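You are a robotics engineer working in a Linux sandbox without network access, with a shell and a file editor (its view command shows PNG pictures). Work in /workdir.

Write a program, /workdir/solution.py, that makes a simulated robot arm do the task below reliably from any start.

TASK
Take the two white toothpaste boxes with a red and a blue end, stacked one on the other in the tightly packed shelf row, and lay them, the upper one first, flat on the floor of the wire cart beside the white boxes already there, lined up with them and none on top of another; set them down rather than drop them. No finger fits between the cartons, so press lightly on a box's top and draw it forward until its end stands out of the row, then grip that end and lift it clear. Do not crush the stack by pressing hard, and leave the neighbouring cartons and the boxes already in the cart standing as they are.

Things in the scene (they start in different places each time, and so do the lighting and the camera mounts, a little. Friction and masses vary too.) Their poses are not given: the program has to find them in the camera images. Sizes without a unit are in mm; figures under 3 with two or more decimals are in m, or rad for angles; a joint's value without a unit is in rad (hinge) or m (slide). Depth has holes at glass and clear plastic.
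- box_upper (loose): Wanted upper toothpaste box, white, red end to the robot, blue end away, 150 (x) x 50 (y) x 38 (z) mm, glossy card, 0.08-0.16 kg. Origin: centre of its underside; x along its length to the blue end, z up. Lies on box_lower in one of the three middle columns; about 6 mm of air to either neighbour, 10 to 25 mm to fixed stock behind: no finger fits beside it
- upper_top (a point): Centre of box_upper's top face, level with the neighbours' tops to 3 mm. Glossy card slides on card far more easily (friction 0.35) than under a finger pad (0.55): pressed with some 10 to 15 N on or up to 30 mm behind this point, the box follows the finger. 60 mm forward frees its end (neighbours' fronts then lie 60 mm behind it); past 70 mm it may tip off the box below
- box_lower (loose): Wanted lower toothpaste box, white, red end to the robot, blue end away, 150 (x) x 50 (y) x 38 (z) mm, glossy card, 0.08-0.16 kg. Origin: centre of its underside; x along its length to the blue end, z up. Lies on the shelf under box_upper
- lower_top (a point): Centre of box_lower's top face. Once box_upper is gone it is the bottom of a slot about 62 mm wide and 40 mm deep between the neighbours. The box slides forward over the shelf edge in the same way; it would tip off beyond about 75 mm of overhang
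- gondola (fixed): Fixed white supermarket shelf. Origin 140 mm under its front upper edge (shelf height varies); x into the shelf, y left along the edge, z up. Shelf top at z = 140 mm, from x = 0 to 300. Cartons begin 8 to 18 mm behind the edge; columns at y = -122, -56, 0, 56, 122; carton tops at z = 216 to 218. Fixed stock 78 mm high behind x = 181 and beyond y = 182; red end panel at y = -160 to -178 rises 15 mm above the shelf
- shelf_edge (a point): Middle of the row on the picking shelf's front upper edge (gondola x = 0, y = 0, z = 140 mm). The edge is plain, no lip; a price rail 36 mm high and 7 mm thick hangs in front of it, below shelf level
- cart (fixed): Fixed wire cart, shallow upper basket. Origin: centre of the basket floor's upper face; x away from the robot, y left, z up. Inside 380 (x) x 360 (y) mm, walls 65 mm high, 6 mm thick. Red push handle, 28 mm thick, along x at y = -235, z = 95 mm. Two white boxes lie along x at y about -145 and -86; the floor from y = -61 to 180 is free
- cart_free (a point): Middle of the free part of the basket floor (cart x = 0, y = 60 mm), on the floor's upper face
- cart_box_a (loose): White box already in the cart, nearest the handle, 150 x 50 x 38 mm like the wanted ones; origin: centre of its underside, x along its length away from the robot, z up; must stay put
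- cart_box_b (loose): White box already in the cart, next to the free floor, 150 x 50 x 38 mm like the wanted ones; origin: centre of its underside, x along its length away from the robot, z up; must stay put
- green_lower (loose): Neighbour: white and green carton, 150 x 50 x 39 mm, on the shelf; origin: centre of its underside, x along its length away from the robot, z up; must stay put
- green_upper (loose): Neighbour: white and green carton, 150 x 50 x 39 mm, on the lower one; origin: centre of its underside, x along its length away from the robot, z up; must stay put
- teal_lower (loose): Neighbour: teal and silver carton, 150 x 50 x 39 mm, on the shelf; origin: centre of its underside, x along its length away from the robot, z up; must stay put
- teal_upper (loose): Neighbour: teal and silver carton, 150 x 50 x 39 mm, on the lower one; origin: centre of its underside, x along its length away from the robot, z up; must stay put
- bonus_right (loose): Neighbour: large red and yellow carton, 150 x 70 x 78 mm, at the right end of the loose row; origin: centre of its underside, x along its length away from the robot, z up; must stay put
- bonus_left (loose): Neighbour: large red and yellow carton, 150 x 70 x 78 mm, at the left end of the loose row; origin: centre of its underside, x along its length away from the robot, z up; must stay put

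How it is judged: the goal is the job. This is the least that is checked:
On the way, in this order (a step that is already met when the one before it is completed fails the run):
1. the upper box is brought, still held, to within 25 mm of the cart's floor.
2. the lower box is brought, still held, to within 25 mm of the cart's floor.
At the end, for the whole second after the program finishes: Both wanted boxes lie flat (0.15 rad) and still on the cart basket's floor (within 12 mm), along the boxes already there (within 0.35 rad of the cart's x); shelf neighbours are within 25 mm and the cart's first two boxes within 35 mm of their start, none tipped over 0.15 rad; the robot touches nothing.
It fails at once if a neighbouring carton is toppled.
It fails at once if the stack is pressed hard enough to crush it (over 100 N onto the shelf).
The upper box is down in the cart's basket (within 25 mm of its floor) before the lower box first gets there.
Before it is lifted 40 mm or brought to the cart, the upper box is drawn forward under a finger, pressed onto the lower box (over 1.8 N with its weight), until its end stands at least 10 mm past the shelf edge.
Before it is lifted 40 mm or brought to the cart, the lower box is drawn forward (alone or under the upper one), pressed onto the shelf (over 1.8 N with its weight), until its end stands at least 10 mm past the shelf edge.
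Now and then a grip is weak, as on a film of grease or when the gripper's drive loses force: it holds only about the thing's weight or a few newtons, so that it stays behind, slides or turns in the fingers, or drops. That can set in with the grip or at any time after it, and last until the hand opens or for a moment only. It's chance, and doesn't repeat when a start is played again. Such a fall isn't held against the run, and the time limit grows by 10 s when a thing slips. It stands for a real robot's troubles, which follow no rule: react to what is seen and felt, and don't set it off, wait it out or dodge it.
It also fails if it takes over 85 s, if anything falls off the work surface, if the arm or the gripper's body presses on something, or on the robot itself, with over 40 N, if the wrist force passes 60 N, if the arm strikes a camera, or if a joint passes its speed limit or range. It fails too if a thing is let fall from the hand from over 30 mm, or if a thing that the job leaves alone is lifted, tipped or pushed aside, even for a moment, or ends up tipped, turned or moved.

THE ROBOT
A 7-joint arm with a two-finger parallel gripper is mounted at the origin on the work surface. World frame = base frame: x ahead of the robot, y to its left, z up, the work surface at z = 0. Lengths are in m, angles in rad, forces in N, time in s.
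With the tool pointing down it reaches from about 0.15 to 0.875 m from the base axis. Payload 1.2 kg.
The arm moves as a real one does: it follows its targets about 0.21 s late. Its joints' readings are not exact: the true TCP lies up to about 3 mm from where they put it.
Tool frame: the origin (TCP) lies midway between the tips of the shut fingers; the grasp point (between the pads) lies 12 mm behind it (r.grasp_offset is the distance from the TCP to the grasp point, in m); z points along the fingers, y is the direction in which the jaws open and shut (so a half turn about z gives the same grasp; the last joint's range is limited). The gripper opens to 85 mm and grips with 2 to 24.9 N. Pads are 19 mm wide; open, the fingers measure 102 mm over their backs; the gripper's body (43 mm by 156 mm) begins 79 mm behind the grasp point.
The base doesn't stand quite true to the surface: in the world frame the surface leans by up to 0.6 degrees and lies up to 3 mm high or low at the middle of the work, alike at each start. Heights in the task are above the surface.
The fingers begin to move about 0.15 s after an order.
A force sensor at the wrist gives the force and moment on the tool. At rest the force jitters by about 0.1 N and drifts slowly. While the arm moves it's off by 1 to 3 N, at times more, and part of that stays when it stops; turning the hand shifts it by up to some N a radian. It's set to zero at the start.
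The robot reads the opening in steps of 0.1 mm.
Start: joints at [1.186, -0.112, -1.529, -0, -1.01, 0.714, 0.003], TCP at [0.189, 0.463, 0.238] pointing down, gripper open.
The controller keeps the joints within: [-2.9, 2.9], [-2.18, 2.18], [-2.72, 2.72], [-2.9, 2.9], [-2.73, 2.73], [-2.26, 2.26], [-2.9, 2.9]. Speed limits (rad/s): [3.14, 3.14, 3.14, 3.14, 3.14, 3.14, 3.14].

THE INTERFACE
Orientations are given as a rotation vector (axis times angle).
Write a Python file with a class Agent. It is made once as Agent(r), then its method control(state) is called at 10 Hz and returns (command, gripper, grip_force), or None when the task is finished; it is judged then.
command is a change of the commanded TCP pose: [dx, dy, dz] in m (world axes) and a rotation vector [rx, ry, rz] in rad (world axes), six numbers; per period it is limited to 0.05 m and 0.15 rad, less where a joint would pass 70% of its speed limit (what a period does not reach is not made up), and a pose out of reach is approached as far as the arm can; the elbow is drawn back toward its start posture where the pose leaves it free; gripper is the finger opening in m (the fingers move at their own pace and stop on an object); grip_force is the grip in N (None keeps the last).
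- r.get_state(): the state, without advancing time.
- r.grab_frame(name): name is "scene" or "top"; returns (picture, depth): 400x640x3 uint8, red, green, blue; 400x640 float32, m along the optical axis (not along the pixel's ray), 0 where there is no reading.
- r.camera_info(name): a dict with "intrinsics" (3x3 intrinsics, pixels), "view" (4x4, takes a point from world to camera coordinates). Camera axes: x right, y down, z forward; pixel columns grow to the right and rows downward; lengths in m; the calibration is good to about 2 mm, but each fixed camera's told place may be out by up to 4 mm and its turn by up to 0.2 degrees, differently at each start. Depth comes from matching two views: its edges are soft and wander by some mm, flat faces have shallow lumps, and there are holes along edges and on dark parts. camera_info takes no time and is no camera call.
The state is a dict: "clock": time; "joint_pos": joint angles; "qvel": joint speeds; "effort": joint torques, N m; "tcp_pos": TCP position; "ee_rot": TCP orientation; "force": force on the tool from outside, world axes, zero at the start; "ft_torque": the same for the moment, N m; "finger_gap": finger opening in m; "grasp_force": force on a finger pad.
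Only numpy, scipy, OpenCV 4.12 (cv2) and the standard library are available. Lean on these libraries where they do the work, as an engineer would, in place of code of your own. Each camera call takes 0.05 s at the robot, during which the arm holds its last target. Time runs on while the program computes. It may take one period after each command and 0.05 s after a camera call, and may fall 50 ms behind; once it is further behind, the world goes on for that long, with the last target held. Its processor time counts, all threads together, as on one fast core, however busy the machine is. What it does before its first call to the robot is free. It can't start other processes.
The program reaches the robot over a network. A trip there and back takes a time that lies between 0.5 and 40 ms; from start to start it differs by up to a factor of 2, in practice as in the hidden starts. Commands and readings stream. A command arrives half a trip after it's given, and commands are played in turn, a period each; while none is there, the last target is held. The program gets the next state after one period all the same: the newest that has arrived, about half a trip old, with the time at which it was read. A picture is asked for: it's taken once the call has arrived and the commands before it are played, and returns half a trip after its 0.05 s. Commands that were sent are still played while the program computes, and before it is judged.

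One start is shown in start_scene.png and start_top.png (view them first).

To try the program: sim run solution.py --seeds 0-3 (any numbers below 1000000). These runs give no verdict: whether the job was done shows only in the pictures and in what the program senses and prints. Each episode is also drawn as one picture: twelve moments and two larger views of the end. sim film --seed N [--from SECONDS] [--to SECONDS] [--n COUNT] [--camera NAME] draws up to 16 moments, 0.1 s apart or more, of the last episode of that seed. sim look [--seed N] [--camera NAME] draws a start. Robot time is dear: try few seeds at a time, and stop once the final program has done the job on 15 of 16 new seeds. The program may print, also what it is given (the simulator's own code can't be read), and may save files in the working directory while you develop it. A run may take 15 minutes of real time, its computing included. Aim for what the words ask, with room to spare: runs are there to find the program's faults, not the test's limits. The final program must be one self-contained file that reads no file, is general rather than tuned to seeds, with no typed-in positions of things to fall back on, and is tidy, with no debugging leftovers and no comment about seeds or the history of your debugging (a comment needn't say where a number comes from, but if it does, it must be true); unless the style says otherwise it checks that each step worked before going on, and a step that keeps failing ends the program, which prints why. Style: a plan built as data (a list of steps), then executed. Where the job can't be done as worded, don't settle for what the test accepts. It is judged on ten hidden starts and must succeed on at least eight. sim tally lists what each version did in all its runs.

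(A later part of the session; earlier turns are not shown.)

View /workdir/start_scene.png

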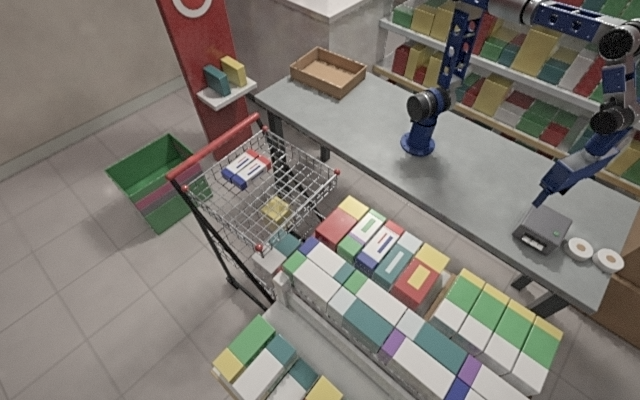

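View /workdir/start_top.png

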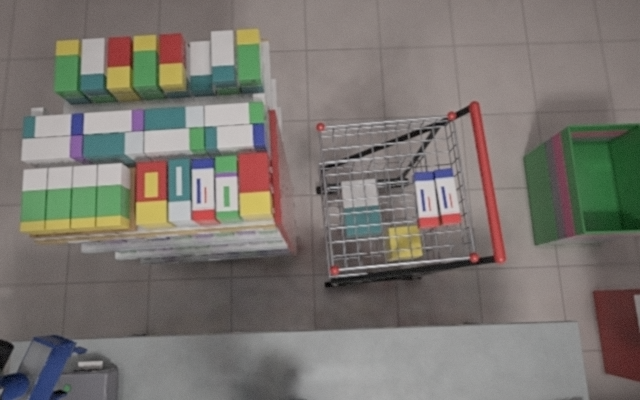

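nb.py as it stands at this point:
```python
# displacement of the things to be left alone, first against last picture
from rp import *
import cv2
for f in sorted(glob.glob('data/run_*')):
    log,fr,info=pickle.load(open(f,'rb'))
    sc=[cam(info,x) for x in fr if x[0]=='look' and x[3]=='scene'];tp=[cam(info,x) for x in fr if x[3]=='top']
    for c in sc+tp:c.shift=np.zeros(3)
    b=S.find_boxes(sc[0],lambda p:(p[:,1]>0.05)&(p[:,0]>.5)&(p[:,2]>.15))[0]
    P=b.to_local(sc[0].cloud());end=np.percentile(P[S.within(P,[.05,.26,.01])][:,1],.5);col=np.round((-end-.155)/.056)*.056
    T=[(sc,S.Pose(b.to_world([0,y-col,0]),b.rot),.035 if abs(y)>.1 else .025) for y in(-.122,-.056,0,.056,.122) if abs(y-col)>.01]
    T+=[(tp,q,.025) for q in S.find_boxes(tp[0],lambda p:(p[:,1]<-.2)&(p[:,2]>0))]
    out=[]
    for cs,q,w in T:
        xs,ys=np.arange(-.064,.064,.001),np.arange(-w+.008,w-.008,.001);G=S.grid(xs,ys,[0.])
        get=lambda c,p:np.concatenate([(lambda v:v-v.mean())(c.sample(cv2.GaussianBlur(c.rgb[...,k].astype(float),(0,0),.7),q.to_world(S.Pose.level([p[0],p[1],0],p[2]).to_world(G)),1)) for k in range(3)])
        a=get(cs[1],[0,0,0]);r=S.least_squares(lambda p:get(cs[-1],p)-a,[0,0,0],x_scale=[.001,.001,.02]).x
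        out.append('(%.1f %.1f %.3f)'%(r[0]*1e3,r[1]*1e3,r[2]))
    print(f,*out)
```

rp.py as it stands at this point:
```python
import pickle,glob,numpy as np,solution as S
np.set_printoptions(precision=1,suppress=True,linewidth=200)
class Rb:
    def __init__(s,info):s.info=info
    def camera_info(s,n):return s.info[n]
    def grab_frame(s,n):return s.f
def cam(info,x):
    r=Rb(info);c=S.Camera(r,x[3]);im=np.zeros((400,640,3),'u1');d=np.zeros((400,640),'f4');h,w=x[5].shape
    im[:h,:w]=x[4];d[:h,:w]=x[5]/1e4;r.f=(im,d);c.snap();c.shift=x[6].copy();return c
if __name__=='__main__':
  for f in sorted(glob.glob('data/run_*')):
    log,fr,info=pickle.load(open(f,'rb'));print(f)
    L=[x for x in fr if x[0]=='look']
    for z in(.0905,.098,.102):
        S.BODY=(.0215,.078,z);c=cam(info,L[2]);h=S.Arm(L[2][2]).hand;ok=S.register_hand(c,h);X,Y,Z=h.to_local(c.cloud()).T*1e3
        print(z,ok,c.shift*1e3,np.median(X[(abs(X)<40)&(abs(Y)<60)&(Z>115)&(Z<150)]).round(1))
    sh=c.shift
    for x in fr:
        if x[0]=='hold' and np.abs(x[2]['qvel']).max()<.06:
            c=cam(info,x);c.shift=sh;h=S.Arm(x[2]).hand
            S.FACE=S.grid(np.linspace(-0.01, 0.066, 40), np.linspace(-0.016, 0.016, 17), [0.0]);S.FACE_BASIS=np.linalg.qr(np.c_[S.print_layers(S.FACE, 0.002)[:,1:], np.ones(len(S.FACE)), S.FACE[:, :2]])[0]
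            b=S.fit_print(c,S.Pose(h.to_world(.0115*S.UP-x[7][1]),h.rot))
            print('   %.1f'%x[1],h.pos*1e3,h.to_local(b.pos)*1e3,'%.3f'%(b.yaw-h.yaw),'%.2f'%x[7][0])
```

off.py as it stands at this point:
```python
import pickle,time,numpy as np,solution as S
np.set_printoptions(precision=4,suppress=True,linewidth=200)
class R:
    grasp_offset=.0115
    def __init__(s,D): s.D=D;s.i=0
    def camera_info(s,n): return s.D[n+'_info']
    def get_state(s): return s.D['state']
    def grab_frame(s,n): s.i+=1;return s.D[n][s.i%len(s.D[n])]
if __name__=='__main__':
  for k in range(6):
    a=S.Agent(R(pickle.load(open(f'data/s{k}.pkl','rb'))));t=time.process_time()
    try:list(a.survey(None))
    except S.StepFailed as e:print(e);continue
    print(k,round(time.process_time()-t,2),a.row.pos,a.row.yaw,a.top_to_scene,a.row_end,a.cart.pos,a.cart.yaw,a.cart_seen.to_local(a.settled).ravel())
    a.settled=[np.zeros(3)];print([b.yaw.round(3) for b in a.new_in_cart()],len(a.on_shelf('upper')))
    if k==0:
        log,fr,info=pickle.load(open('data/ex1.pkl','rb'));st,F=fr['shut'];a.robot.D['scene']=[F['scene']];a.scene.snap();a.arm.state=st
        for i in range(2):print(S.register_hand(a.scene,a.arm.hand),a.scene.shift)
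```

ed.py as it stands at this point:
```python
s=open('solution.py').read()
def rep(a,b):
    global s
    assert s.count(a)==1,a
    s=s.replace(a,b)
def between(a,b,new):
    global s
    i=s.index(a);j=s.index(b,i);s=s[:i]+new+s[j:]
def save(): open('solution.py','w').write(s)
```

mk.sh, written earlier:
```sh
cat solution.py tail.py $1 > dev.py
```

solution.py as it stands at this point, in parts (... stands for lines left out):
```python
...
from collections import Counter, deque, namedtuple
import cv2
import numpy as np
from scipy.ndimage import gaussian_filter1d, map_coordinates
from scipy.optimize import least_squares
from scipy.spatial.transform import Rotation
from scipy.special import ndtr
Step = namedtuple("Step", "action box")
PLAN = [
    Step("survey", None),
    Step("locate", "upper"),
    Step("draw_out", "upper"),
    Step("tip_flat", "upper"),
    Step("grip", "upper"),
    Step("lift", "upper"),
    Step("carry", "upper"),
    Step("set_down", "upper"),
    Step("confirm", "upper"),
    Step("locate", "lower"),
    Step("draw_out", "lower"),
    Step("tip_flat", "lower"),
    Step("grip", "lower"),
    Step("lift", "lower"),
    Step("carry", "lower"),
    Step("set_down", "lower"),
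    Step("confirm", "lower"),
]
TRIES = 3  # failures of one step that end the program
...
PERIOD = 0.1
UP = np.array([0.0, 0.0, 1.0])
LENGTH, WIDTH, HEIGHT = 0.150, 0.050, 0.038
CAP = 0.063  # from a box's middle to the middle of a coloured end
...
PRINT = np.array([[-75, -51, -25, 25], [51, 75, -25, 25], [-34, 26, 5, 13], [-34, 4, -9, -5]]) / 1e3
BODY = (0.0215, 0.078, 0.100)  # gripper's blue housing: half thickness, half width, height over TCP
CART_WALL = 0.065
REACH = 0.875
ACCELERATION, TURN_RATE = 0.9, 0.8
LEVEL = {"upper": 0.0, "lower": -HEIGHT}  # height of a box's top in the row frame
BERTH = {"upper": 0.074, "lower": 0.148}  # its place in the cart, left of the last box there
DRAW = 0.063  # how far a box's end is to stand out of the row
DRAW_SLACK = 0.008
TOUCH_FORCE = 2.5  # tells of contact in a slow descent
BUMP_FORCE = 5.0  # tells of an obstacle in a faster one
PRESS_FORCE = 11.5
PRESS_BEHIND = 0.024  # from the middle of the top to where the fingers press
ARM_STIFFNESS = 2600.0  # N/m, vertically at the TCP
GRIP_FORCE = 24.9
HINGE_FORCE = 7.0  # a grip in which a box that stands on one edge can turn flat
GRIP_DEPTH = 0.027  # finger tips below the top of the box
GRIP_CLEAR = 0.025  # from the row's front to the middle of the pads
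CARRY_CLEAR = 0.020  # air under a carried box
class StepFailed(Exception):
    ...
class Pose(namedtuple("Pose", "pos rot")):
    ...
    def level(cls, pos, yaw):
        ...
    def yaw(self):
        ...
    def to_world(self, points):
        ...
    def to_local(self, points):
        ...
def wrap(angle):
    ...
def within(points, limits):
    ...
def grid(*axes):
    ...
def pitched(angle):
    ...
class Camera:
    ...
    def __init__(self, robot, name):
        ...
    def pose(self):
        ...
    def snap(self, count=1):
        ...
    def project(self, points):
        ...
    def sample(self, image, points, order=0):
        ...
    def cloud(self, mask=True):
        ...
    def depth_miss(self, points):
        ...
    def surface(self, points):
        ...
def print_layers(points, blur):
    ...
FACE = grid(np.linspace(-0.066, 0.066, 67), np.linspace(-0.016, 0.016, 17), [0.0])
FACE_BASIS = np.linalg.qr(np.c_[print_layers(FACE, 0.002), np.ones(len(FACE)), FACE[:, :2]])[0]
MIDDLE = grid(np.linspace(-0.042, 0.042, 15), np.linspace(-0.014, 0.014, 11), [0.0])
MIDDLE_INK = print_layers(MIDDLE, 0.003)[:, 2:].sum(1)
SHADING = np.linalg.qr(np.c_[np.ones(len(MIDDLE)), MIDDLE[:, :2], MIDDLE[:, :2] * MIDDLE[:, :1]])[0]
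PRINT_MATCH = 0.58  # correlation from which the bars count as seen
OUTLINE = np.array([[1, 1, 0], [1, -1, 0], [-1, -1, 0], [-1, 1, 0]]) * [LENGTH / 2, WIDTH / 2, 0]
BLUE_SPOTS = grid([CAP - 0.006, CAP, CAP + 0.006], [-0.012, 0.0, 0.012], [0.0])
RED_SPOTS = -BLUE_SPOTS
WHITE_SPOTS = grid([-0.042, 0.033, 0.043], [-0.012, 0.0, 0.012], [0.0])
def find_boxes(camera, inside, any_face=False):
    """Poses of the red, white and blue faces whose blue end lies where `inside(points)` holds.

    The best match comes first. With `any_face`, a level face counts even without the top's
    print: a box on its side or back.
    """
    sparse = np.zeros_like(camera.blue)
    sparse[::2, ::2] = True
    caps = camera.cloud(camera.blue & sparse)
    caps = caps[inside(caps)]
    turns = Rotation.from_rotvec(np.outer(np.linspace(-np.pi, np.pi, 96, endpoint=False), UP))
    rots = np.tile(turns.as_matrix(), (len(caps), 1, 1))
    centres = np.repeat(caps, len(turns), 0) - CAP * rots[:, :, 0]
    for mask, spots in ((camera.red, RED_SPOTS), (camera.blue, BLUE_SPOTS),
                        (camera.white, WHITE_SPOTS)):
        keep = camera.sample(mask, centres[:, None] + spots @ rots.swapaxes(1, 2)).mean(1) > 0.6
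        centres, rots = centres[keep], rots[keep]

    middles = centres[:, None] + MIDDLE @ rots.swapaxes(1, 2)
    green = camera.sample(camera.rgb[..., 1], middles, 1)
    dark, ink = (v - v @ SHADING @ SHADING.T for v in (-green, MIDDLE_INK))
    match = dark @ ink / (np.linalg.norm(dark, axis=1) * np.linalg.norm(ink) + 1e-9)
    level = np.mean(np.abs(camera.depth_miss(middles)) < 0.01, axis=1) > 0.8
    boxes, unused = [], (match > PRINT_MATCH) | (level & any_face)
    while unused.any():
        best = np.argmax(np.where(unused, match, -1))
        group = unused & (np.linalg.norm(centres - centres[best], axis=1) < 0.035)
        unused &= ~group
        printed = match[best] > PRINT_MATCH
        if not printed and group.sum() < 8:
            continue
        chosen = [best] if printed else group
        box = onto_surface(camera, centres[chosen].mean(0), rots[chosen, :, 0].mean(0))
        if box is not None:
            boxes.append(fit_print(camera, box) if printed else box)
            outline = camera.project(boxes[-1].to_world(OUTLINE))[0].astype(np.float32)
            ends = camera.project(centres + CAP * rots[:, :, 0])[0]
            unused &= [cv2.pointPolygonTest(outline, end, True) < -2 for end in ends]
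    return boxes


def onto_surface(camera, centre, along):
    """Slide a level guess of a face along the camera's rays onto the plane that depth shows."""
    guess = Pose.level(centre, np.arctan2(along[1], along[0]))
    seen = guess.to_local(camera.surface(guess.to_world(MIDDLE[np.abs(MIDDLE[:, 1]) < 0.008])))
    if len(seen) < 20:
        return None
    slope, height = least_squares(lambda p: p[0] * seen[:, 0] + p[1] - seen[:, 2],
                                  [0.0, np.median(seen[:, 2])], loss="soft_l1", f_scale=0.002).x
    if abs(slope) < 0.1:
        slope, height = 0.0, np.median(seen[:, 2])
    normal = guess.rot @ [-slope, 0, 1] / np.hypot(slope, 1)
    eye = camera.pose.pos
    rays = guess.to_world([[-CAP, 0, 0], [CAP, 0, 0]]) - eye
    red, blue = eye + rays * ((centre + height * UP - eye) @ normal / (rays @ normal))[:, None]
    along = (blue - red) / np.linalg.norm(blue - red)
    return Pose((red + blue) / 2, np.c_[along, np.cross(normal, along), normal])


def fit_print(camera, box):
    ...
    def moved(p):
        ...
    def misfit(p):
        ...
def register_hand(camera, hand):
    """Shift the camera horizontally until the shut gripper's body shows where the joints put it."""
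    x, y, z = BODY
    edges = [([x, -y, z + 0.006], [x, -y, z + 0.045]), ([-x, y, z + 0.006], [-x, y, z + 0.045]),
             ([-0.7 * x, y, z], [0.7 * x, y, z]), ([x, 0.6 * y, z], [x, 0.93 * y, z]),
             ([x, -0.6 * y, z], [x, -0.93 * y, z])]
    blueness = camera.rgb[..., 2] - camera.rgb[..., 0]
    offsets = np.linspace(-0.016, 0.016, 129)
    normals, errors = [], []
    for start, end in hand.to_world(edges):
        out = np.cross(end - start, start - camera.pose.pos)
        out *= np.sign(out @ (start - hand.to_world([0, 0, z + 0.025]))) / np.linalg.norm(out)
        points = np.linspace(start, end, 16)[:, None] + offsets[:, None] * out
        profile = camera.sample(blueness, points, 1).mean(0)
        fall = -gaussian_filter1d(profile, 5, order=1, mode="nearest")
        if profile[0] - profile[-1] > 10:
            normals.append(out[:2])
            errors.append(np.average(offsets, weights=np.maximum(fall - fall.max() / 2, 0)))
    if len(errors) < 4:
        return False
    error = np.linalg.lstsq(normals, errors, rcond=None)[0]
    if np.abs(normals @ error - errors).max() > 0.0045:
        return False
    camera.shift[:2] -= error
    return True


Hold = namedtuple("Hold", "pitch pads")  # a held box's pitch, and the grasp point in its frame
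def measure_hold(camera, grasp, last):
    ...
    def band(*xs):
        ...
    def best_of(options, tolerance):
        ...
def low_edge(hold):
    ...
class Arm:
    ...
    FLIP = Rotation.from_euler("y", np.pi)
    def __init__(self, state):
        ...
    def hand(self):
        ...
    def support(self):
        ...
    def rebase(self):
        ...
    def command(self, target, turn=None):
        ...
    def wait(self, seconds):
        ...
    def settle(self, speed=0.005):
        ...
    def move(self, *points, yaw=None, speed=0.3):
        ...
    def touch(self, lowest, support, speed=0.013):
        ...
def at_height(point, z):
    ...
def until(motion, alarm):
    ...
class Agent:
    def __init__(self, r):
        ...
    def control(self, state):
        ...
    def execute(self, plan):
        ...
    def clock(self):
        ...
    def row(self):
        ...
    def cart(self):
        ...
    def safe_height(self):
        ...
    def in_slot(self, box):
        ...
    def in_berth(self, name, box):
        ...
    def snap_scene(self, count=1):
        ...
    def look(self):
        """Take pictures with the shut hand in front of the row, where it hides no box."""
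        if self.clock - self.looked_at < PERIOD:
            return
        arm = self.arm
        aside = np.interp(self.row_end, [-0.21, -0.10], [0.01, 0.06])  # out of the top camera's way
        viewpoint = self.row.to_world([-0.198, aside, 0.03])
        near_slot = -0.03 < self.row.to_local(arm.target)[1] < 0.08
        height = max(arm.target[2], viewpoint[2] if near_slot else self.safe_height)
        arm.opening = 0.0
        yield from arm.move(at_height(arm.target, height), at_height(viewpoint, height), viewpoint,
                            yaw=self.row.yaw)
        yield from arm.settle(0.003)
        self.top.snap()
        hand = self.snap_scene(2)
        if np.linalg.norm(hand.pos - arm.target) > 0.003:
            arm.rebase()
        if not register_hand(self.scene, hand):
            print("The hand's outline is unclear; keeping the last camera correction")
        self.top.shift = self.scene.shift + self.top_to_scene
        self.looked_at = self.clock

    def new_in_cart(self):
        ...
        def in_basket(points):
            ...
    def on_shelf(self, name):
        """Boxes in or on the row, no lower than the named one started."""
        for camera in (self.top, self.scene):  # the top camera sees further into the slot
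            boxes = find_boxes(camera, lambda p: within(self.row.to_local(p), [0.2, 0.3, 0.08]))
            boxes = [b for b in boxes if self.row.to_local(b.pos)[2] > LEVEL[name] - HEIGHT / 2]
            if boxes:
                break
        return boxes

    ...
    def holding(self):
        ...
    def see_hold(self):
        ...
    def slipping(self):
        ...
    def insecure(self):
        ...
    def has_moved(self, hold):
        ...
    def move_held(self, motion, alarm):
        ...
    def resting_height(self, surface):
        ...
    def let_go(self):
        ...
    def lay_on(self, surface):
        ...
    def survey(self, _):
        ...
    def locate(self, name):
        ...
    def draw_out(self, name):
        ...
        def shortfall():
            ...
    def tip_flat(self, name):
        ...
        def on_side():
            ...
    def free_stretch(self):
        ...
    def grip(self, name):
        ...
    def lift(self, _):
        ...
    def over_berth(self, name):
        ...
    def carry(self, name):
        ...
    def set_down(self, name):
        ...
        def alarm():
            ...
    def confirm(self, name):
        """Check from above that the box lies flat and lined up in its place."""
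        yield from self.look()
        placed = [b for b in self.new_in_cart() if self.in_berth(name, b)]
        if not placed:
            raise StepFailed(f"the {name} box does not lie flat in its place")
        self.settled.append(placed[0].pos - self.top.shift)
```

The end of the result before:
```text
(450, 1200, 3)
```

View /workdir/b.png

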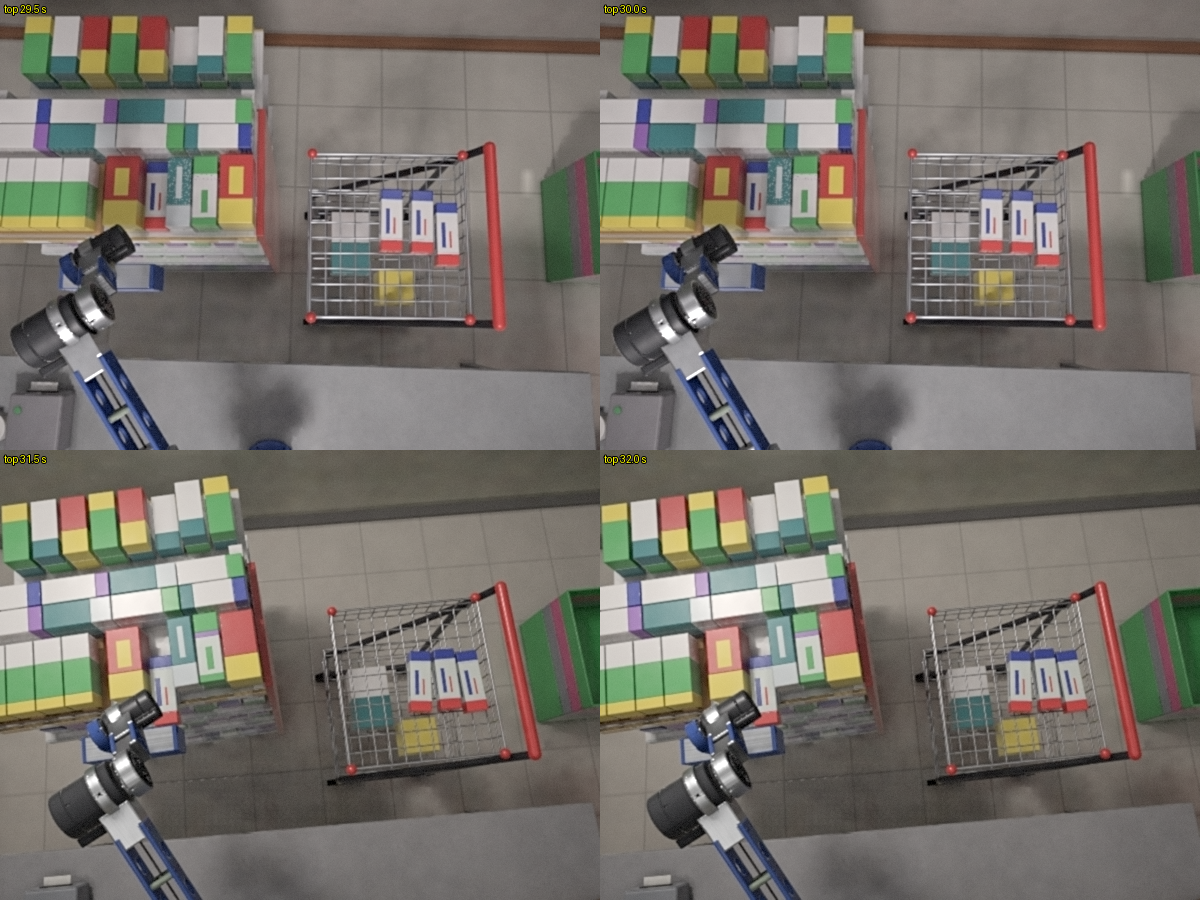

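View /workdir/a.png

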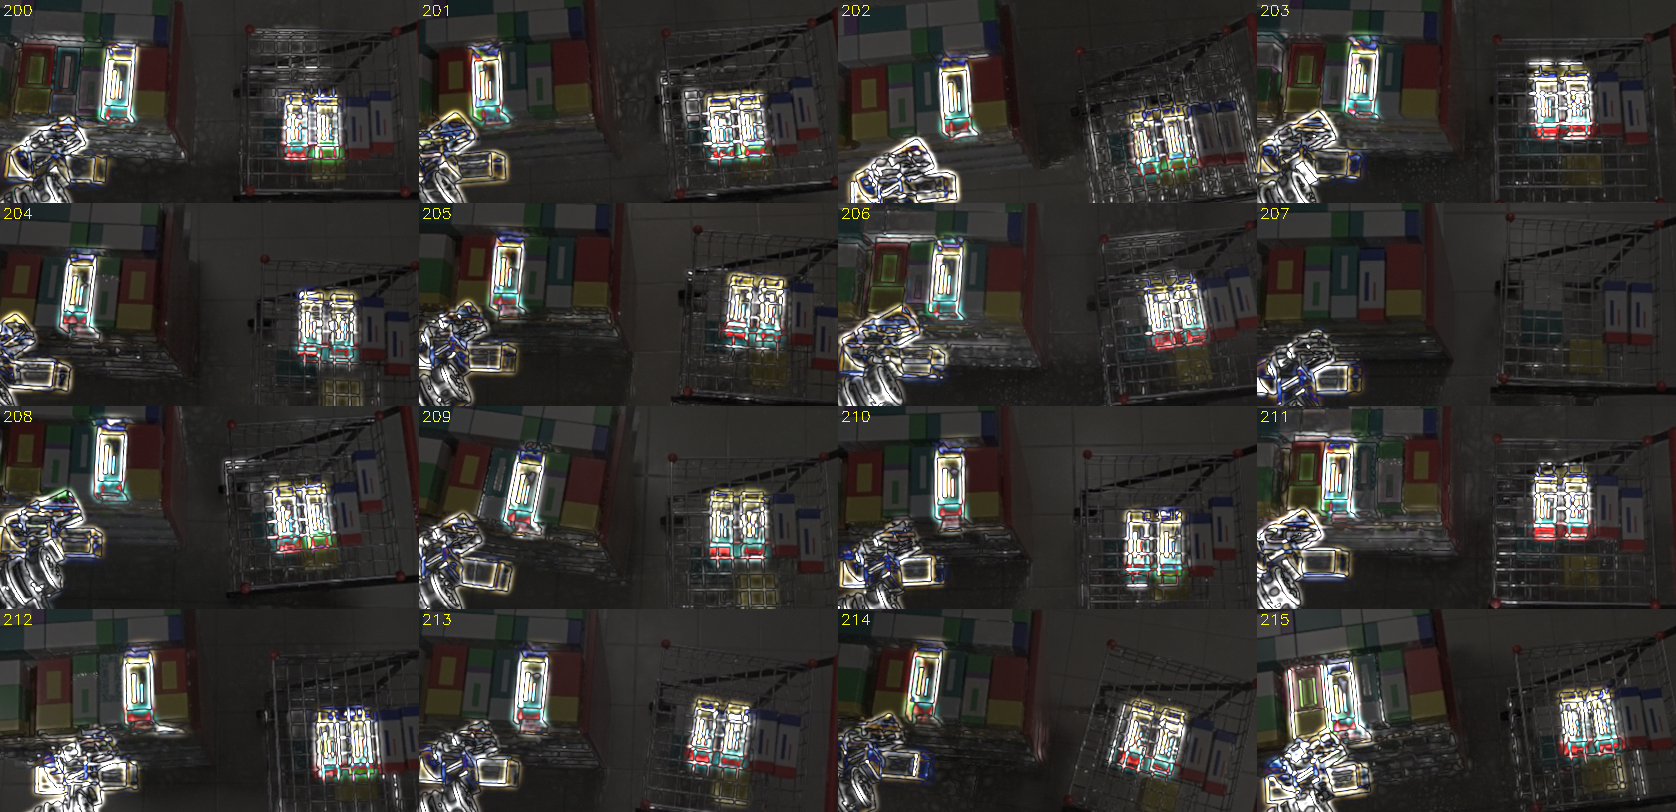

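```bash
cd /workdir; echo "del PLAN[9:]" > f.py; sh mk.sh f.py; sim run dev.py --seeds 211 | uniq| cut -c1-200; sh mk.sh; for s in 215 209; do sim run dev.py --seeds $s | uniq | cut -c1-200; done; python3 nb.py; sim tally | tail -3
```

```text
seed 211: ran (31.82 s, 0.44 s of it while the program computed)
  peaks (forces smoothed over 0.04 s; joint_speed as a share of its limit): {'wrist_N': 12.03, 'joint_speed': 0.29}
  printed:
      0.1 survey None end -0.210 yaw 0.03 y 0.263
      3.1 locate upper shift[ 1.   0.1 -1.8] t[-0.1 -0.2  0.7] -0.001 s[-0.1 -0.   0.1] 0.004
      11.6 locate upper shift[ 2.7  0.2 -0.3] t[-61.7   1.   -0.6] -0.026 s[-61.5   0.6   0.8] -0.021
      18.0 lift upper (0.04 -36 -18) (0.04 -38 -16) (0.02 -38 -16) (0.02 -40 -16) (0.02 -36 -16) (0.02 -38 -16) (0.02 -38 -16)
      21.7 carry upper (0.02 -34 -16) (0.04 -38 -18) (-0.00 -40 -16) (-0.02 -38 -16) (0.04 -38 -18)
      26.8 set_down upper (-0.04 -40 -14) (-0.02 -40 -16) (-0.02 -42 -18) (-0.02 -38 -16) (-0.04 -42 -16) (0.04 -38 -22)
      30.4 confirm upper shift[ 2.5  0.2 -0.3] berth[ 1.7 -1.  -0.8] -0.016
    30.4 s: both boxes lie in the cart
    data/run_695518.pkl t2s [1.9 0.  3.5]
seed 211 drawn, picture: /workdir/pics/film_53_211.png
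1 run
seed 215: ran (54.91 s, 0.64 s of it while the program computed)
  peaks (forces smoothed over 0.04 s; joint_speed as a share of its limit): {'wrist_N': 12.76, 'joint_speed': 0.29}
  printed:
      0.1 survey None end -0.211 yaw 0.06 y 0.243
      3.2 locate upper shift[-8.1 -7.6 -4.2] t[-0.3 -0.2  0.9] -0.002 s[-0.3 -0.1 -0.6] 0.003
      12.2 locate upper shift[-6.3 -7.2 -2.1] s[-61.1   0.6   0.8] -0.009
      18.7 lift upper (-0.00 -39 -16) (0.02 -41 -16) (0.02 -35 -16) (0.02 -37 -16) (-0.00 -35 -14) (0.02 -41 -16) (-0.00 -43 -16)
      22.6 carry upper (-0.00 -41 -16) (-0.00 -39 -14) (-0.02 -37 -14) (-0.02 -39 -14) (-0.00 -37 -14)
      28.1 set_down upper (-0.00 -41 -14) (-0.00 -37 -14) (-0.02 -39 -14) (-0.00 -37 -16) (0.04 -37 -16) (-0.06 -41 -10) (-0.06 -39 -10)
      32.5 confirm upper shift[-6.3 -7.2 -2.1] berth[ 0.5 -2.5 -0.3] -0.005
      32.5 locate lower t[-60.3   0.1 -38. ] 0.097 s[-60.2   0.4 -38. ] -0.005
      40.0 lift lower (0.04 -42 -18) (0.02 -42 -16) (0.02 -40 -16) (0.02 -40 -16) (-0.00 -42 -14) (0.02 -38 -16) (0.04 -44 -16) (-0.02 -40 -14) (-0.02 -42 -14)
      43.8 carry lower (-0.02 -36 -14) (-0.00 -36 -14) (-0.00 -38 -14) (-0.00 -38 -14) (-0.00 -38 -14)
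      49.4 set_down lower (0.04 -36 -16) (0.04 -44 -18) (0.02 -42 -16) (-0.02 -44 -14) (0.02 -34 -16) (0.02 -40 -16) (-0.00 -38 -16)
      53.5 confirm lower shift[-6.3 -7.2 -2.1] berth[ 1.2 -5.2 -2.1] -0.081
    53.5 s: both boxes lie in the cart
    data/run_139490.pkl t2s [2.4 3.3 8.4]
seed 215 drawn, picture: /workdir/pics/film_54_215.png
1 run
seed 209: ran (53.49 s, 0.71 s of it while the program computed)
  peaks (forces smoothed over 0.04 s; joint_speed as a share of its limit): {'wrist_N': 13.01, 'joint_speed': 0.31}
  printed:
      0.1 survey None end -0.155 yaw -0.09 y 0.215
      3.3 locate upper shift[ 0.8 -1.4 -2.9] t[-0.1 -0.2  0.6] -0.003 s[-0.1 -0.  -0.1] 0.001
      12.2 locate upper shift[-0.1 -1.6 -4.1] t[-62.2   0.3   1.6] -0.018 s[-61.5   0.8   1.1] -0.014
      18.7 lift upper (-0.00 -40 -14) (0.02 -42 -16) (-0.00 -36 -16) (0.02 -40 -16) (-0.00 -38 -16) (0.02 -38 -16) (-0.00 -40 -16)
      22.0 carry upper (-0.00 -38 -16) (-0.00 -36 -16) (0.02 -40 -16) (0.02 -40 -16)
      27.5 set_down upper (-0.00 -42 -14) (-0.00 -44 -14) (0.10 -42 -22) (0.04 -42 -20) (0.04 -36 -18) (-0.00 -40 -14) (-0.00 -38 -16)
      31.7 confirm upper shift[-0.1 -1.5 -4.1] berth[ 2.   1.1 -0.8] -0.009
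      31.7 locate lower t[-62.4   0.5 -37.5] -0.017 s[-62.5   0.6 -37.6] -0.019
      39.2 lift lower (-0.04 -38 -14) (0.02 -40 -16) (0.02 -40 -18) (-0.00 -36 -16) (0.02 -36 -16) (-0.00 -42 -14) (0.02 -36 -16) (-0.00 -38 -16) (-0.00 -42 -16)
      42.4 carry lower (-0.00 -38 -16) (0.02 -40 -18) (-0.00 -42 -16) (-0.00 -38 -16)
      48.0 set_down lower (0.02 -44 -18) (-0.00 -42 -18) (-0.02 -38 -18) (0.06 -40 -20) (-0.02 -42 -16) (-0.00 -38 -16) (0.04 -42 -18)
      52.0 confirm lower shift[-0.1 -1.5 -4.1] berth[ 2.7  0.3 -2.9] -0.033
    52.0 s: both boxes lie in the cart
    data/run_674848.pkl t2s [0.1 6.2 5.8]
seed 209 drawn, picture: /workdir/pics/film_55_209.png
1 run
data/run_139490.pkl (0.0 0.0 -0.000) (0.0 -0.0 -0.001) (-0.0 0.0 -0.001) (-0.0 -0.0 -0.000) (0.0 0.0 0.000) (0.0 -0.0 0.000)
data/run_674848.pkl (-0.0 -0.0 0.002) (0.0 0.0 0.001) (0.0 -0.0 0.000) (0.0 -0.0 0.000) (0.0 -0.0 -0.001) (-0.0 -0.0 -0.001)
data/run_695518.pkl (0.0 0.0 -0.001) (-0.1 0.1 0.002) (0.0 -0.2 0.005) (0.1 0.1 -0.001) (-0.0 0.0 -0.000) (0.0 -0.0 -0.000)
data/run_720341.pkl (0.0 0.0 0.000) (0.0 0.0 0.000) (0.0 0.0 0.000) (0.0 0.0 0.000) (0.0 0.0 0.000) (0.0 0.0 0.000)
version 17, dev.py: 1 runs, on seeds 207; peak wrist force 1 N, highest fall 0 mm, largest shift of a thing to be left alone 0 mm
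version 18, dev.py: 1 runs, on seeds 211; peak wrist force 12 N, highest fall 0 mm, largest shift of a thing to be left alone 0 mm
version 19, dev.py: 2 runs, on seeds 209,215; peak wrist force 13 N, highest fall 0 mm, largest shift of a thing to be left alone 0 mm
```

```bash
cd /workdir; cat > v12.py <<'E'
from rp import *
from off import R
np.set_printoptions(precision=2)
G=[]
for k in range(6):
    D=pickle.load(open(f'data/s{k}.pkl','rb'));r=R(D);L=[]
    for i in range(4):c=S.Camera(r,'top');c.snap();L.append(c)
    G.append((k,L))
for f in sorted(glob.glob('data/run_*')):
    log,fr,info=pickle.load(open(f,'rb'));G.append((f,[cam(info,x) for x in fr if x[3]=='top']))
rng=np.random.default_rng(0)
for k,L in G:
    B=[]
    for c in L:
      c.shift=np.zeros(3);rgb,d=c.rgb.copy(),c.depth.copy()
      for j in range(4):
        c.rgb=(rgb+rng.normal(0,j,rgb.shape)).astype('f4');c.depth=d+(d>0)*rng.normal(0,.0005*j,d.shape)
        B+=[np.r_[b.pos*1e3,b.yaw,b.rot[2,0]] for b in S.find_boxes(c,lambda p:(p[:,1]<-.1)&(p[:,2]>0)&(p[:,2]<.14)&(p[:,0]>.3),True)]
    B=np.array(B);o=[]
    while len(B):
        m=np.linalg.norm(B[:,:2]-B[0,:2],axis=1)<30;o.append((int(m.sum()),np.abs(B[m]-np.median(B[m],0)).max(0)));B=B[~m]
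    print(k,4*len(L),*['%d%s'%x for x in o])
E
python3 v12.py
```

```text
0 16 16[0.25 0.33 1.11 0.   0.  ] 16[0.26 0.25 1.   0.   0.  ]
1 16 16[0.23 0.36 1.05 0.   0.  ] 16[0.29 0.42 1.54 0.   0.  ]
2 16 16[0.29 0.42 1.6  0.   0.  ] 16[0.29 0.53 1.47 0.   0.  ]
3 16 16[0.34 0.55 1.86 0.   0.  ] 16[0.3  0.66 1.94 0.   0.  ]
4 16 16[0.2  0.37 1.19 0.   0.  ] 16[0.13 0.28 1.05 0.   0.  ]
5 16 16[0.19 0.36 1.07 0.   0.  ] 16[0.24 0.46 1.52 0.   0.  ]
data/run_139490.pkl 20 20[0.21 0.35 1.13 0.   0.  ] 20[0.18 0.35 0.88 0.   0.  ] 8[0.1  0.12 0.47 0.   0.  ] 4[0.07 0.06 0.25 0.   0.  ]
data/run_674848.pkl 20 20[0.18 0.33 1.01 0.   0.  ] 20[0.35 0.36 1.52 0.   0.  ] 8[0.13 0.1  0.46 0.   0.  ] 4[0.11 0.04 0.41 0.   0.  ]
data/run_695518.pkl 16 16[0.27 0.35 1.55 0.   0.  ] 16[0.19 0.23 0.89 0.   0.  ] 4[0.03 0.01 0.07 0.   0.  ]
data/run_720341.pkl 8 8[0.14 0.22 0.7  0.   0.  ] 8[0.16 0.23 0.86 0.   0.  ]
```

```bash
cd /workdir; sed 's/^    if abs(slope) < 0.1:/    SL.append(slope)\n&/; s/^TRIES = 3/SL=[];TRIES = 3/' solution.py > sdbg.py; python3 - <<'E'
from rp import *
import sdbg
for f in sorted(glob.glob('data/run_*')):
    log,fr,info=pickle.load(open(f,'rb'));sdbg.SL.clear()
    for x in fr:
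        if x[3]=='top':sdbg.find_boxes(cam(info,x),lambda p:(p[:,2]>0)&(p[:,0]>.45)&(p[:,0]<.8))
    print(f,np.array(sdbg.SL)*100)
E
python3 - <<'E'
from ed import *
between("    edges = [([x, -y, z + 0.006]","    blueness =",'''    edges = np.array([([x, y, z + 0.006], [x, y, z + 0.045]), ([x, 0.6 * y, z], [x, 0.93 * y, z])])
''')
rep("in hand.to_world(edges):","in hand.to_world(np.r_[edges, edges * [1, -1, 1]]):")
rep('''until the shut gripper's body shows where the joints put it."""''','''until the gripper's face shows where the joints put it."""''')
rep('''        if profile[0] - profile[-1] > 10:
            normals.append(out[:2])
            errors.append(np.average(offsets, weights=np.maximum(fall - fall.max() / 2, 0)))
    if len(errors) < 4:
        return False
''','''        if profile[0] - profile[-1] < 10:
            return False
        normals.append(out[:2])
        errors.append(np.average(offsets, weights=np.maximum(fall - fall.max() / 2, 0)))
''')
between("        aside = np.interp","        height = max(arm.target[2], viewpoint",'''        # Left of the slot, out of the top camera's way, and face on to the scene camera.
        aside = max(self.row.to_local(self.scene.pose.pos)[1] - 0.03, 0.08)
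        viewpoint = self.row.to_world([-0.19, aside, 0.03])
        near_slot = self.row.to_local(arm.target)[1] > -0.03
''')
rep('''    level = np.mean(np.abs(camera.depth_miss(middles))''','''    level = np.mean(np.abs(camera.depth_miss(middles))''')
rep('''            boxes = [b for b in boxes if self.row.to_local(b.pos)[2] > LEVEL[name] - HEIGHT / 2]
''','''            boxes = [b for b in boxes if self.row.to_local(b.pos)[2] > LEVEL[name] - HEIGHT / 2
                     and not hidden_by_arm(camera, b)]
''')
rep('''def onto_surface(''','''def hidden_by_arm(camera, box):
    """Whether something far above a box covers part of its top, which would skew its pose."""
    return np.sum(camera.surface(box.to_world(FACE))[:, 2] > box.pos[2] + 0.08) > 0.01 * len(FACE)


def onto_surface(''')
rep("if abs(slope) < 0.1:","if abs(slope) < 0.15:")
rep('''        placed = [b for b in self.new_in_cart() if self.in_berth(name, b)]
        if not placed:
            raise StepFailed(f"the {name} box does not lie flat in its place")
        self.settled.append(placed[0].pos - self.top.shift)
''','''        for _ in range(TRIES):
            for box in self.new_in_cart():
                if self.in_berth(name, box):
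                    self.settled.append(box.pos - self.top.shift)
                    return
            self.top.snap(2)
        raise StepFailed(f"the {name} box does not lie flat in its place")
''')
save()
E
python3 - <<'E'
from rp import *
for f in sorted(glob.glob('data/run_*')):
    log,fr,info=pickle.load(open(f,'rb'))
    print(f,[(x[3][0],int(S.hidden_by_arm(c,b))) for x in fr if x[0]=='look' for c in [cam(info,x)] for b in S.find_boxes(c,lambda p:(p[:,2]>0.1)&(p[:,0]>.45)&(p[:,0]<.8))])
E
rm data/run_*; sh mk.sh; for s in 215 207; do sim run dev.py --seeds $s | uniq | cut -c1-170; done; sim tally | tail -1
```

```text
data/run_139490.pkl [ 1.3 -0.1  0.3  2.6 -1.4  2.5 -1.8 -4.9  3.7 -1.7 -0.9 -2.7  5.6 -0.1  0.3  1.3]
data/run_674848.pkl [ 1.7 -6.5 -1.9 -1.9 -2.4 -4.7  2.9  0.7 -2.2 -1.   5.6  0.1 -0.6  0.7  0.   1.2 -1. ]
data/run_695518.pkl [-4.6 -1.9 -3.3 -0.4 -0.5 -3.6  2.2 -2.8 -6.  -0.8 -0.6 -3.  -2.5]
data/run_720341.pkl [ 0.1 -2.9 -1.5 -1.7 -3.6  1.4]
data/run_139490.pkl [('s', 0), ('t', 0), ('s', 0), ('t', 0), ('s', 0), ('s', 0), ('t', 1)]
data/run_674848.pkl [('s', 0), ('t', 0), ('s', 0), ('t', 0), ('s', 0), ('t', 0), ('s', 0), ('t', 0)]
data/run_695518.pkl [('s', 0), ('t', 0), ('s', 0), ('t', 0), ('s', 0), ('t', 0), ('s', 0), ('t', 0)]
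data/run_720341.pkl [('s', 0), ('t', 0), ('s', 0), ('t', 0)]
seed 215: ran (54.6 s, 0.53 s of it while the program computed)
  peaks (forces smoothed over 0.04 s; joint_speed as a share of its limit): {'wrist_N': 12.86, 'joint_speed': 0.29}
  printed:
      0.1 survey None end -0.211 yaw 0.06 y 0.243
      2.9 locate upper shift[-7.9 -7.5 -4.2] t[-0.3 -0.2  1.2] -0.003 s[-0. -0. -0.] 0.002
      11.3 locate upper shift[-6.  -7.5 -2.1] t[-61.7   0.9  -0.8] -0.014 s[-61.2   0.7   0.4] -0.014
      17.8 lift upper (0.02 -38 -18) (-0.00 -40 -14) (0.02 -40 -16) (-0.00 -36 -16) (-0.00 -38 -14) (0.02 -40 -16) (-0.00 -44 -16)
      21.7 carry upper (-0.00 -40 -16) (-0.00 -34 -16) (0.02 -34 -16) (-0.02 -42 -14) (-0.00 -40 -14)
      27.3 set_down upper (-0.00 -36 -14) (-0.00 -38 -14) (-0.00 -40 -16) (-0.00 -36 -14) (-0.00 -40 -14) (-0.06 -38 -10) (-0.04 -36 -14)
      31.9 confirm upper shift[-6.1 -7.4 -2.1] berth[ 1.4 -3.3 -1.8] -0.000
      31.9 locate lower t[-60.6   0.9 -38. ] -0.008 s[-60.    0.5 -37.9] -0.008
      39.5 lift lower (0.04 -39 -18) (0.04 -37 -16) (0.02 -39 -16) (-0.00 -37 -16) (0.02 -37 -16) (-0.02 -35 -14) (0.02 -39 -16) (-0.00 -39 -16) (0.02 -41 -16)
      43.2 carry lower (0.02 -39 -16) (0.02 -35 -16) (-0.02 -37 -14) (-0.02 -37 -14) (-0.00 -39 -14)
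      48.8 set_down lower (0.04 -43 -16) (-0.00 -43 -14) (-0.00 -43 -14) (-0.00 -45 -14) (-0.02 -43 -14) (-0.00 -39 -14) (-0.02 -37 -14)
      53.2 confirm lower shift[-6.1 -7.3 -2.1] berth[ 2.  -2.8 -1.6] -0.014
    53.2 s: both boxes lie in the cart
    data/run_139490.pkl t2s [2.4 3.3 8.4]
seed 215 drawn, picture: /workdir/pics/film_56_215.png
1 run
seed 207: ran (52.83 s, 0.56 s of it while the program computed)
  peaks (forces smoothed over 0.04 s; joint_speed as a share of its limit): {'wrist_N': 12.77, 'joint_speed': 0.3}
  printed:
      0.1 survey None end -0.098 yaw 0.02 y 0.163
      3.0 locate upper shift[ 3.  -2.7 -0.8] t[ 0.1  0.1 -0.7] 0.002 s[-0. -0. -0.] -0.002
      12.3 locate upper shift[-1.7 -2.9 -5.9] t[-62.    1.1  -2.1] -0.014 s[-62.3   0.6  -0. ] -0.018
      19.0 lift upper (-0.00 -36 -16) (-0.00 -40 -14) (-0.02 -34 -14) (-0.04 -36 -14) (-0.00 -42 -14) (-0.02 -42 -14) (-0.00 -38 -14)
      21.6 carry upper (-0.00 -40 -14) (0.02 -40 -16)
      27.0 set_down upper (-0.00 -40 -16) (0.02 -38 -20) (-0.02 -34 -16) (0.06 -36 -22) (-0.02 -36 -16) (0.04 -34 -20) (0.06 -38 -22)
      31.7 confirm upper shift[-1.8 -3.  -5.9] berth[ 2.6  0.5 -0.7] 0.002
      31.7 locate lower t[-60.8   1.  -39.3] -0.003 s[-61.    0.8 -37.7] -0.009
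      39.5 lift lower (-0.00 -35 -16) (0.02 -39 -16) (-0.00 -43 -16) (-0.02 -43 -14) (0.02 -35 -16) (-0.02 -41 -14) (-0.02 -39 -14) (-0.00 -41 -14) (-0.00 -41 -14)
      42.0 carry lower (-0.02 -39 -14) (0.02 -39 -16)
      47.4 set_down lower (0.02 -35 -18) (-0.00 -39 -18) (0.02 -37 -18) (-0.02 -35 -16) (-0.00 -37 -18) (0.04 -41 -18) (-0.02 -41 -14)
      51.4 confirm lower shift[-1.8 -2.9 -5.9] berth[ 2.9 -0.2 -2.2] -0.015
    51.4 s: both boxes lie in the cart
    data/run_720341.pkl t2s [3.7 0.9 1.6]
seed 207 drawn, picture: /workdir/pics/film_57_207.png
1 run
The program as it stands hasn't run.
```

```bash
cd /workdir; awk 'length>100' solution.py; md5sum solution.py; sim run solution.py --seeds 300-307 | grep -v -e drawn -e printed; sim tally | grep "as it stands"
```

```text
0f5a79f1d414590e3cba2ac1c7aa2c51  solution.py
seed 300: ran (53.54 s, 0.38 s of it while the program computed)
  peaks (forces smoothed over 0.04 s; joint_speed as a share of its limit): {'wrist_N': 11.74, 'joint_speed': 0.31}
    52.1 s: both boxes lie in the cart
seed 301: ran (59.04 s, 0.35 s of it while the program computed)
  peaks (forces smoothed over 0.04 s; joint_speed as a share of its limit): {'wrist_N': 13.22, 'joint_speed': 0.29}
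    36.3 s: lift (lower) failed: the grip did not hold, so the box was put back
    57.6 s: both boxes lie in the cart
seed 302: ran (71.91 s, 0.49 s of it while the program computed)
  peaks (forces smoothed over 0.04 s; joint_speed as a share of its limit): {'wrist_N': 12.42, 'joint_speed': 0.47}
    47.8 s: lift (lower) failed: the grip did not hold, so the box was put back
    70.5 s: both boxes lie in the cart
seed 303: ran (55.12 s, 0.43 s of it while the program computed)
  peaks (forces smoothed over 0.04 s; joint_speed as a share of its limit): {'wrist_N': 13.05, 'joint_speed': 0.31}
    53.7 s: both boxes lie in the cart
seed 304: ran (52.42 s, 0.33 s of it while the program computed)
  peaks (forces smoothed over 0.04 s; joint_speed as a share of its limit): {'wrist_N': 12.55, 'joint_speed': 0.28}
    51.0 s: both boxes lie in the cart
seed 305: ran (51.24 s, 0.34 s of it while the program computed)
  peaks (forces smoothed over 0.04 s; joint_speed as a share of its limit): {'wrist_N': 12.12, 'joint_speed': 0.3}
    49.8 s: both boxes lie in the cart
seed 306: ran (50.67 s, 0.33 s of it while the program computed)
  peaks (forces smoothed over 0.04 s; joint_speed as a share of its limit): {'wrist_N': 13.39, 'joint_speed': 0.29}
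    49.3 s: both boxes lie in the cart
seed 307: ran (53.54 s, 0.47 s of it while the program computed)
  peaks (forces smoothed over 0.04 s; joint_speed as a share of its limit): {'wrist_N': 12.18, 'joint_speed': 0.3}
    52.1 s: both boxes lie in the cart
8 run
version 21, solution.py as it stands: 8 runs, on seeds 300-307; peak wrist force 13 N, highest fall 0 mm, largest shift of a thing to be left alone 0 mm
```

```bash
cd /workdir; sim run solution.py --seeds 308-315 | grep -v -e drawn -e printed; sim tally | grep "as it stands"; md5sum solution.py; grep -n -i -e seed -e "open(" -e pickle solution.py; python3 - <<'E'
import cv2,glob,numpy as np
T=[cv2.imread(glob.glob(f'pics/film_*_{s}.png')[0])[675+110:675+350,70:530] for s in range(300,316)]
cv2.imwrite('a.png',np.vstack([np.hstack(T[i:i+4]) for i in range(0,16,4)]))
E
```

View /workdir/a.png

```text
seed 308: ran (61.38 s, 0.51 s of it while the program computed)
  peaks (forces smoothed over 0.04 s; joint_speed as a share of its limit): {'wrist_N': 11.87, 'joint_speed': 0.59}
    37.5 s: lift (lower) failed: the grip did not hold, so the box was put back
    60.0 s: both boxes lie in the cart
seed 309: ran (53.58 s, 0.53 s of it while the program computed)
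  peaks (forces smoothed over 0.04 s; joint_speed as a share of its limit): {'wrist_N': 12.48, 'joint_speed': 0.3}
    52.2 s: both boxes lie in the cart
seed 310: ran (52.73 s, 0.57 s of it while the program computed)
  peaks (forces smoothed over 0.04 s; joint_speed as a share of its limit): {'wrist_N': 11.96, 'joint_speed': 0.3}
    51.3 s: both boxes lie in the cart
seed 311: ran (61.73 s, 0.35 s of it while the program computed)
  peaks (forces smoothed over 0.04 s; joint_speed as a share of its limit): {'wrist_N': 12.94, 'joint_speed': 0.31}
    37.7 s: lift (lower) failed: the grip did not hold, so the box was put back
    60.3 s: both boxes lie in the cart
seed 312: ran (64.61 s, 0.45 s of it while the program computed)
  peaks (forces smoothed over 0.04 s; joint_speed as a share of its limit): {'wrist_N': 12.93, 'joint_speed': 0.31}
    63.2 s: both boxes lie in the cart
seed 313: ran (63.24 s, 0.57 s of it while the program computed)
  peaks (forces smoothed over 0.04 s; joint_speed as a share of its limit): {'wrist_N': 11.81, 'joint_speed': 0.3}
    38.8 s: lift (lower) failed: the grip did not hold, so the box was put back
    61.8 s: both boxes lie in the cart
seed 314: ran (70.68 s, 0.53 s of it while the program computed)
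  peaks (forces smoothed over 0.04 s; joint_speed as a share of its limit): {'wrist_N': 11.94, 'joint_speed': 0.5}
    46.6 s: lift (lower) failed: the grip did not hold, so the box was put back
    69.3 s: both boxes lie in the cart
seed 315: ran (69.16 s, 0.4 s of it while the program computed)
  peaks (forces smoothed over 0.04 s; joint_speed as a share of its limit): {'wrist_N': 12.89, 'joint_speed': 0.28}
    45.6 s: lift (lower) failed: the grip did not hold, so the box was put back
    67.8 s: both boxes lie in the cart
8 run
version 21, solution.py as it stands: 16 runs, on seeds 300-315; peak wrist force 13 N, highest fall 0 mm, largest shift of a thing to be left alone 0 mm
0f5a79f1d414590e3cba2ac1c7aa2c51  solution.py
```

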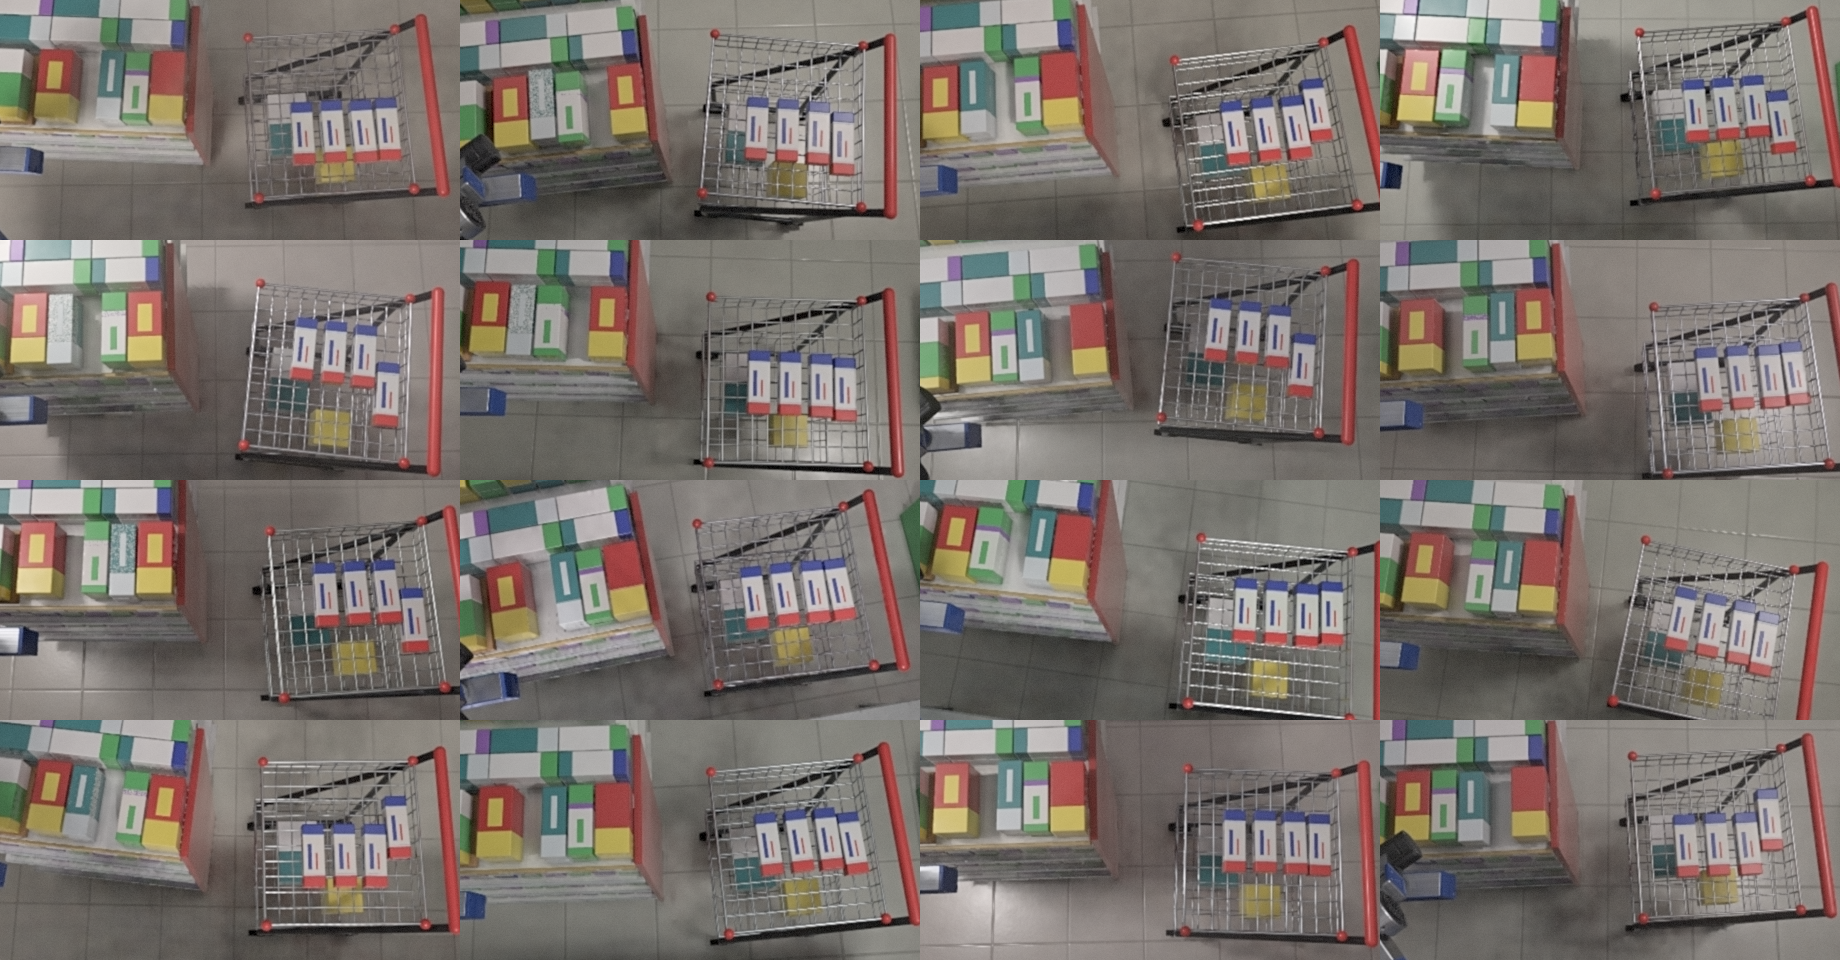

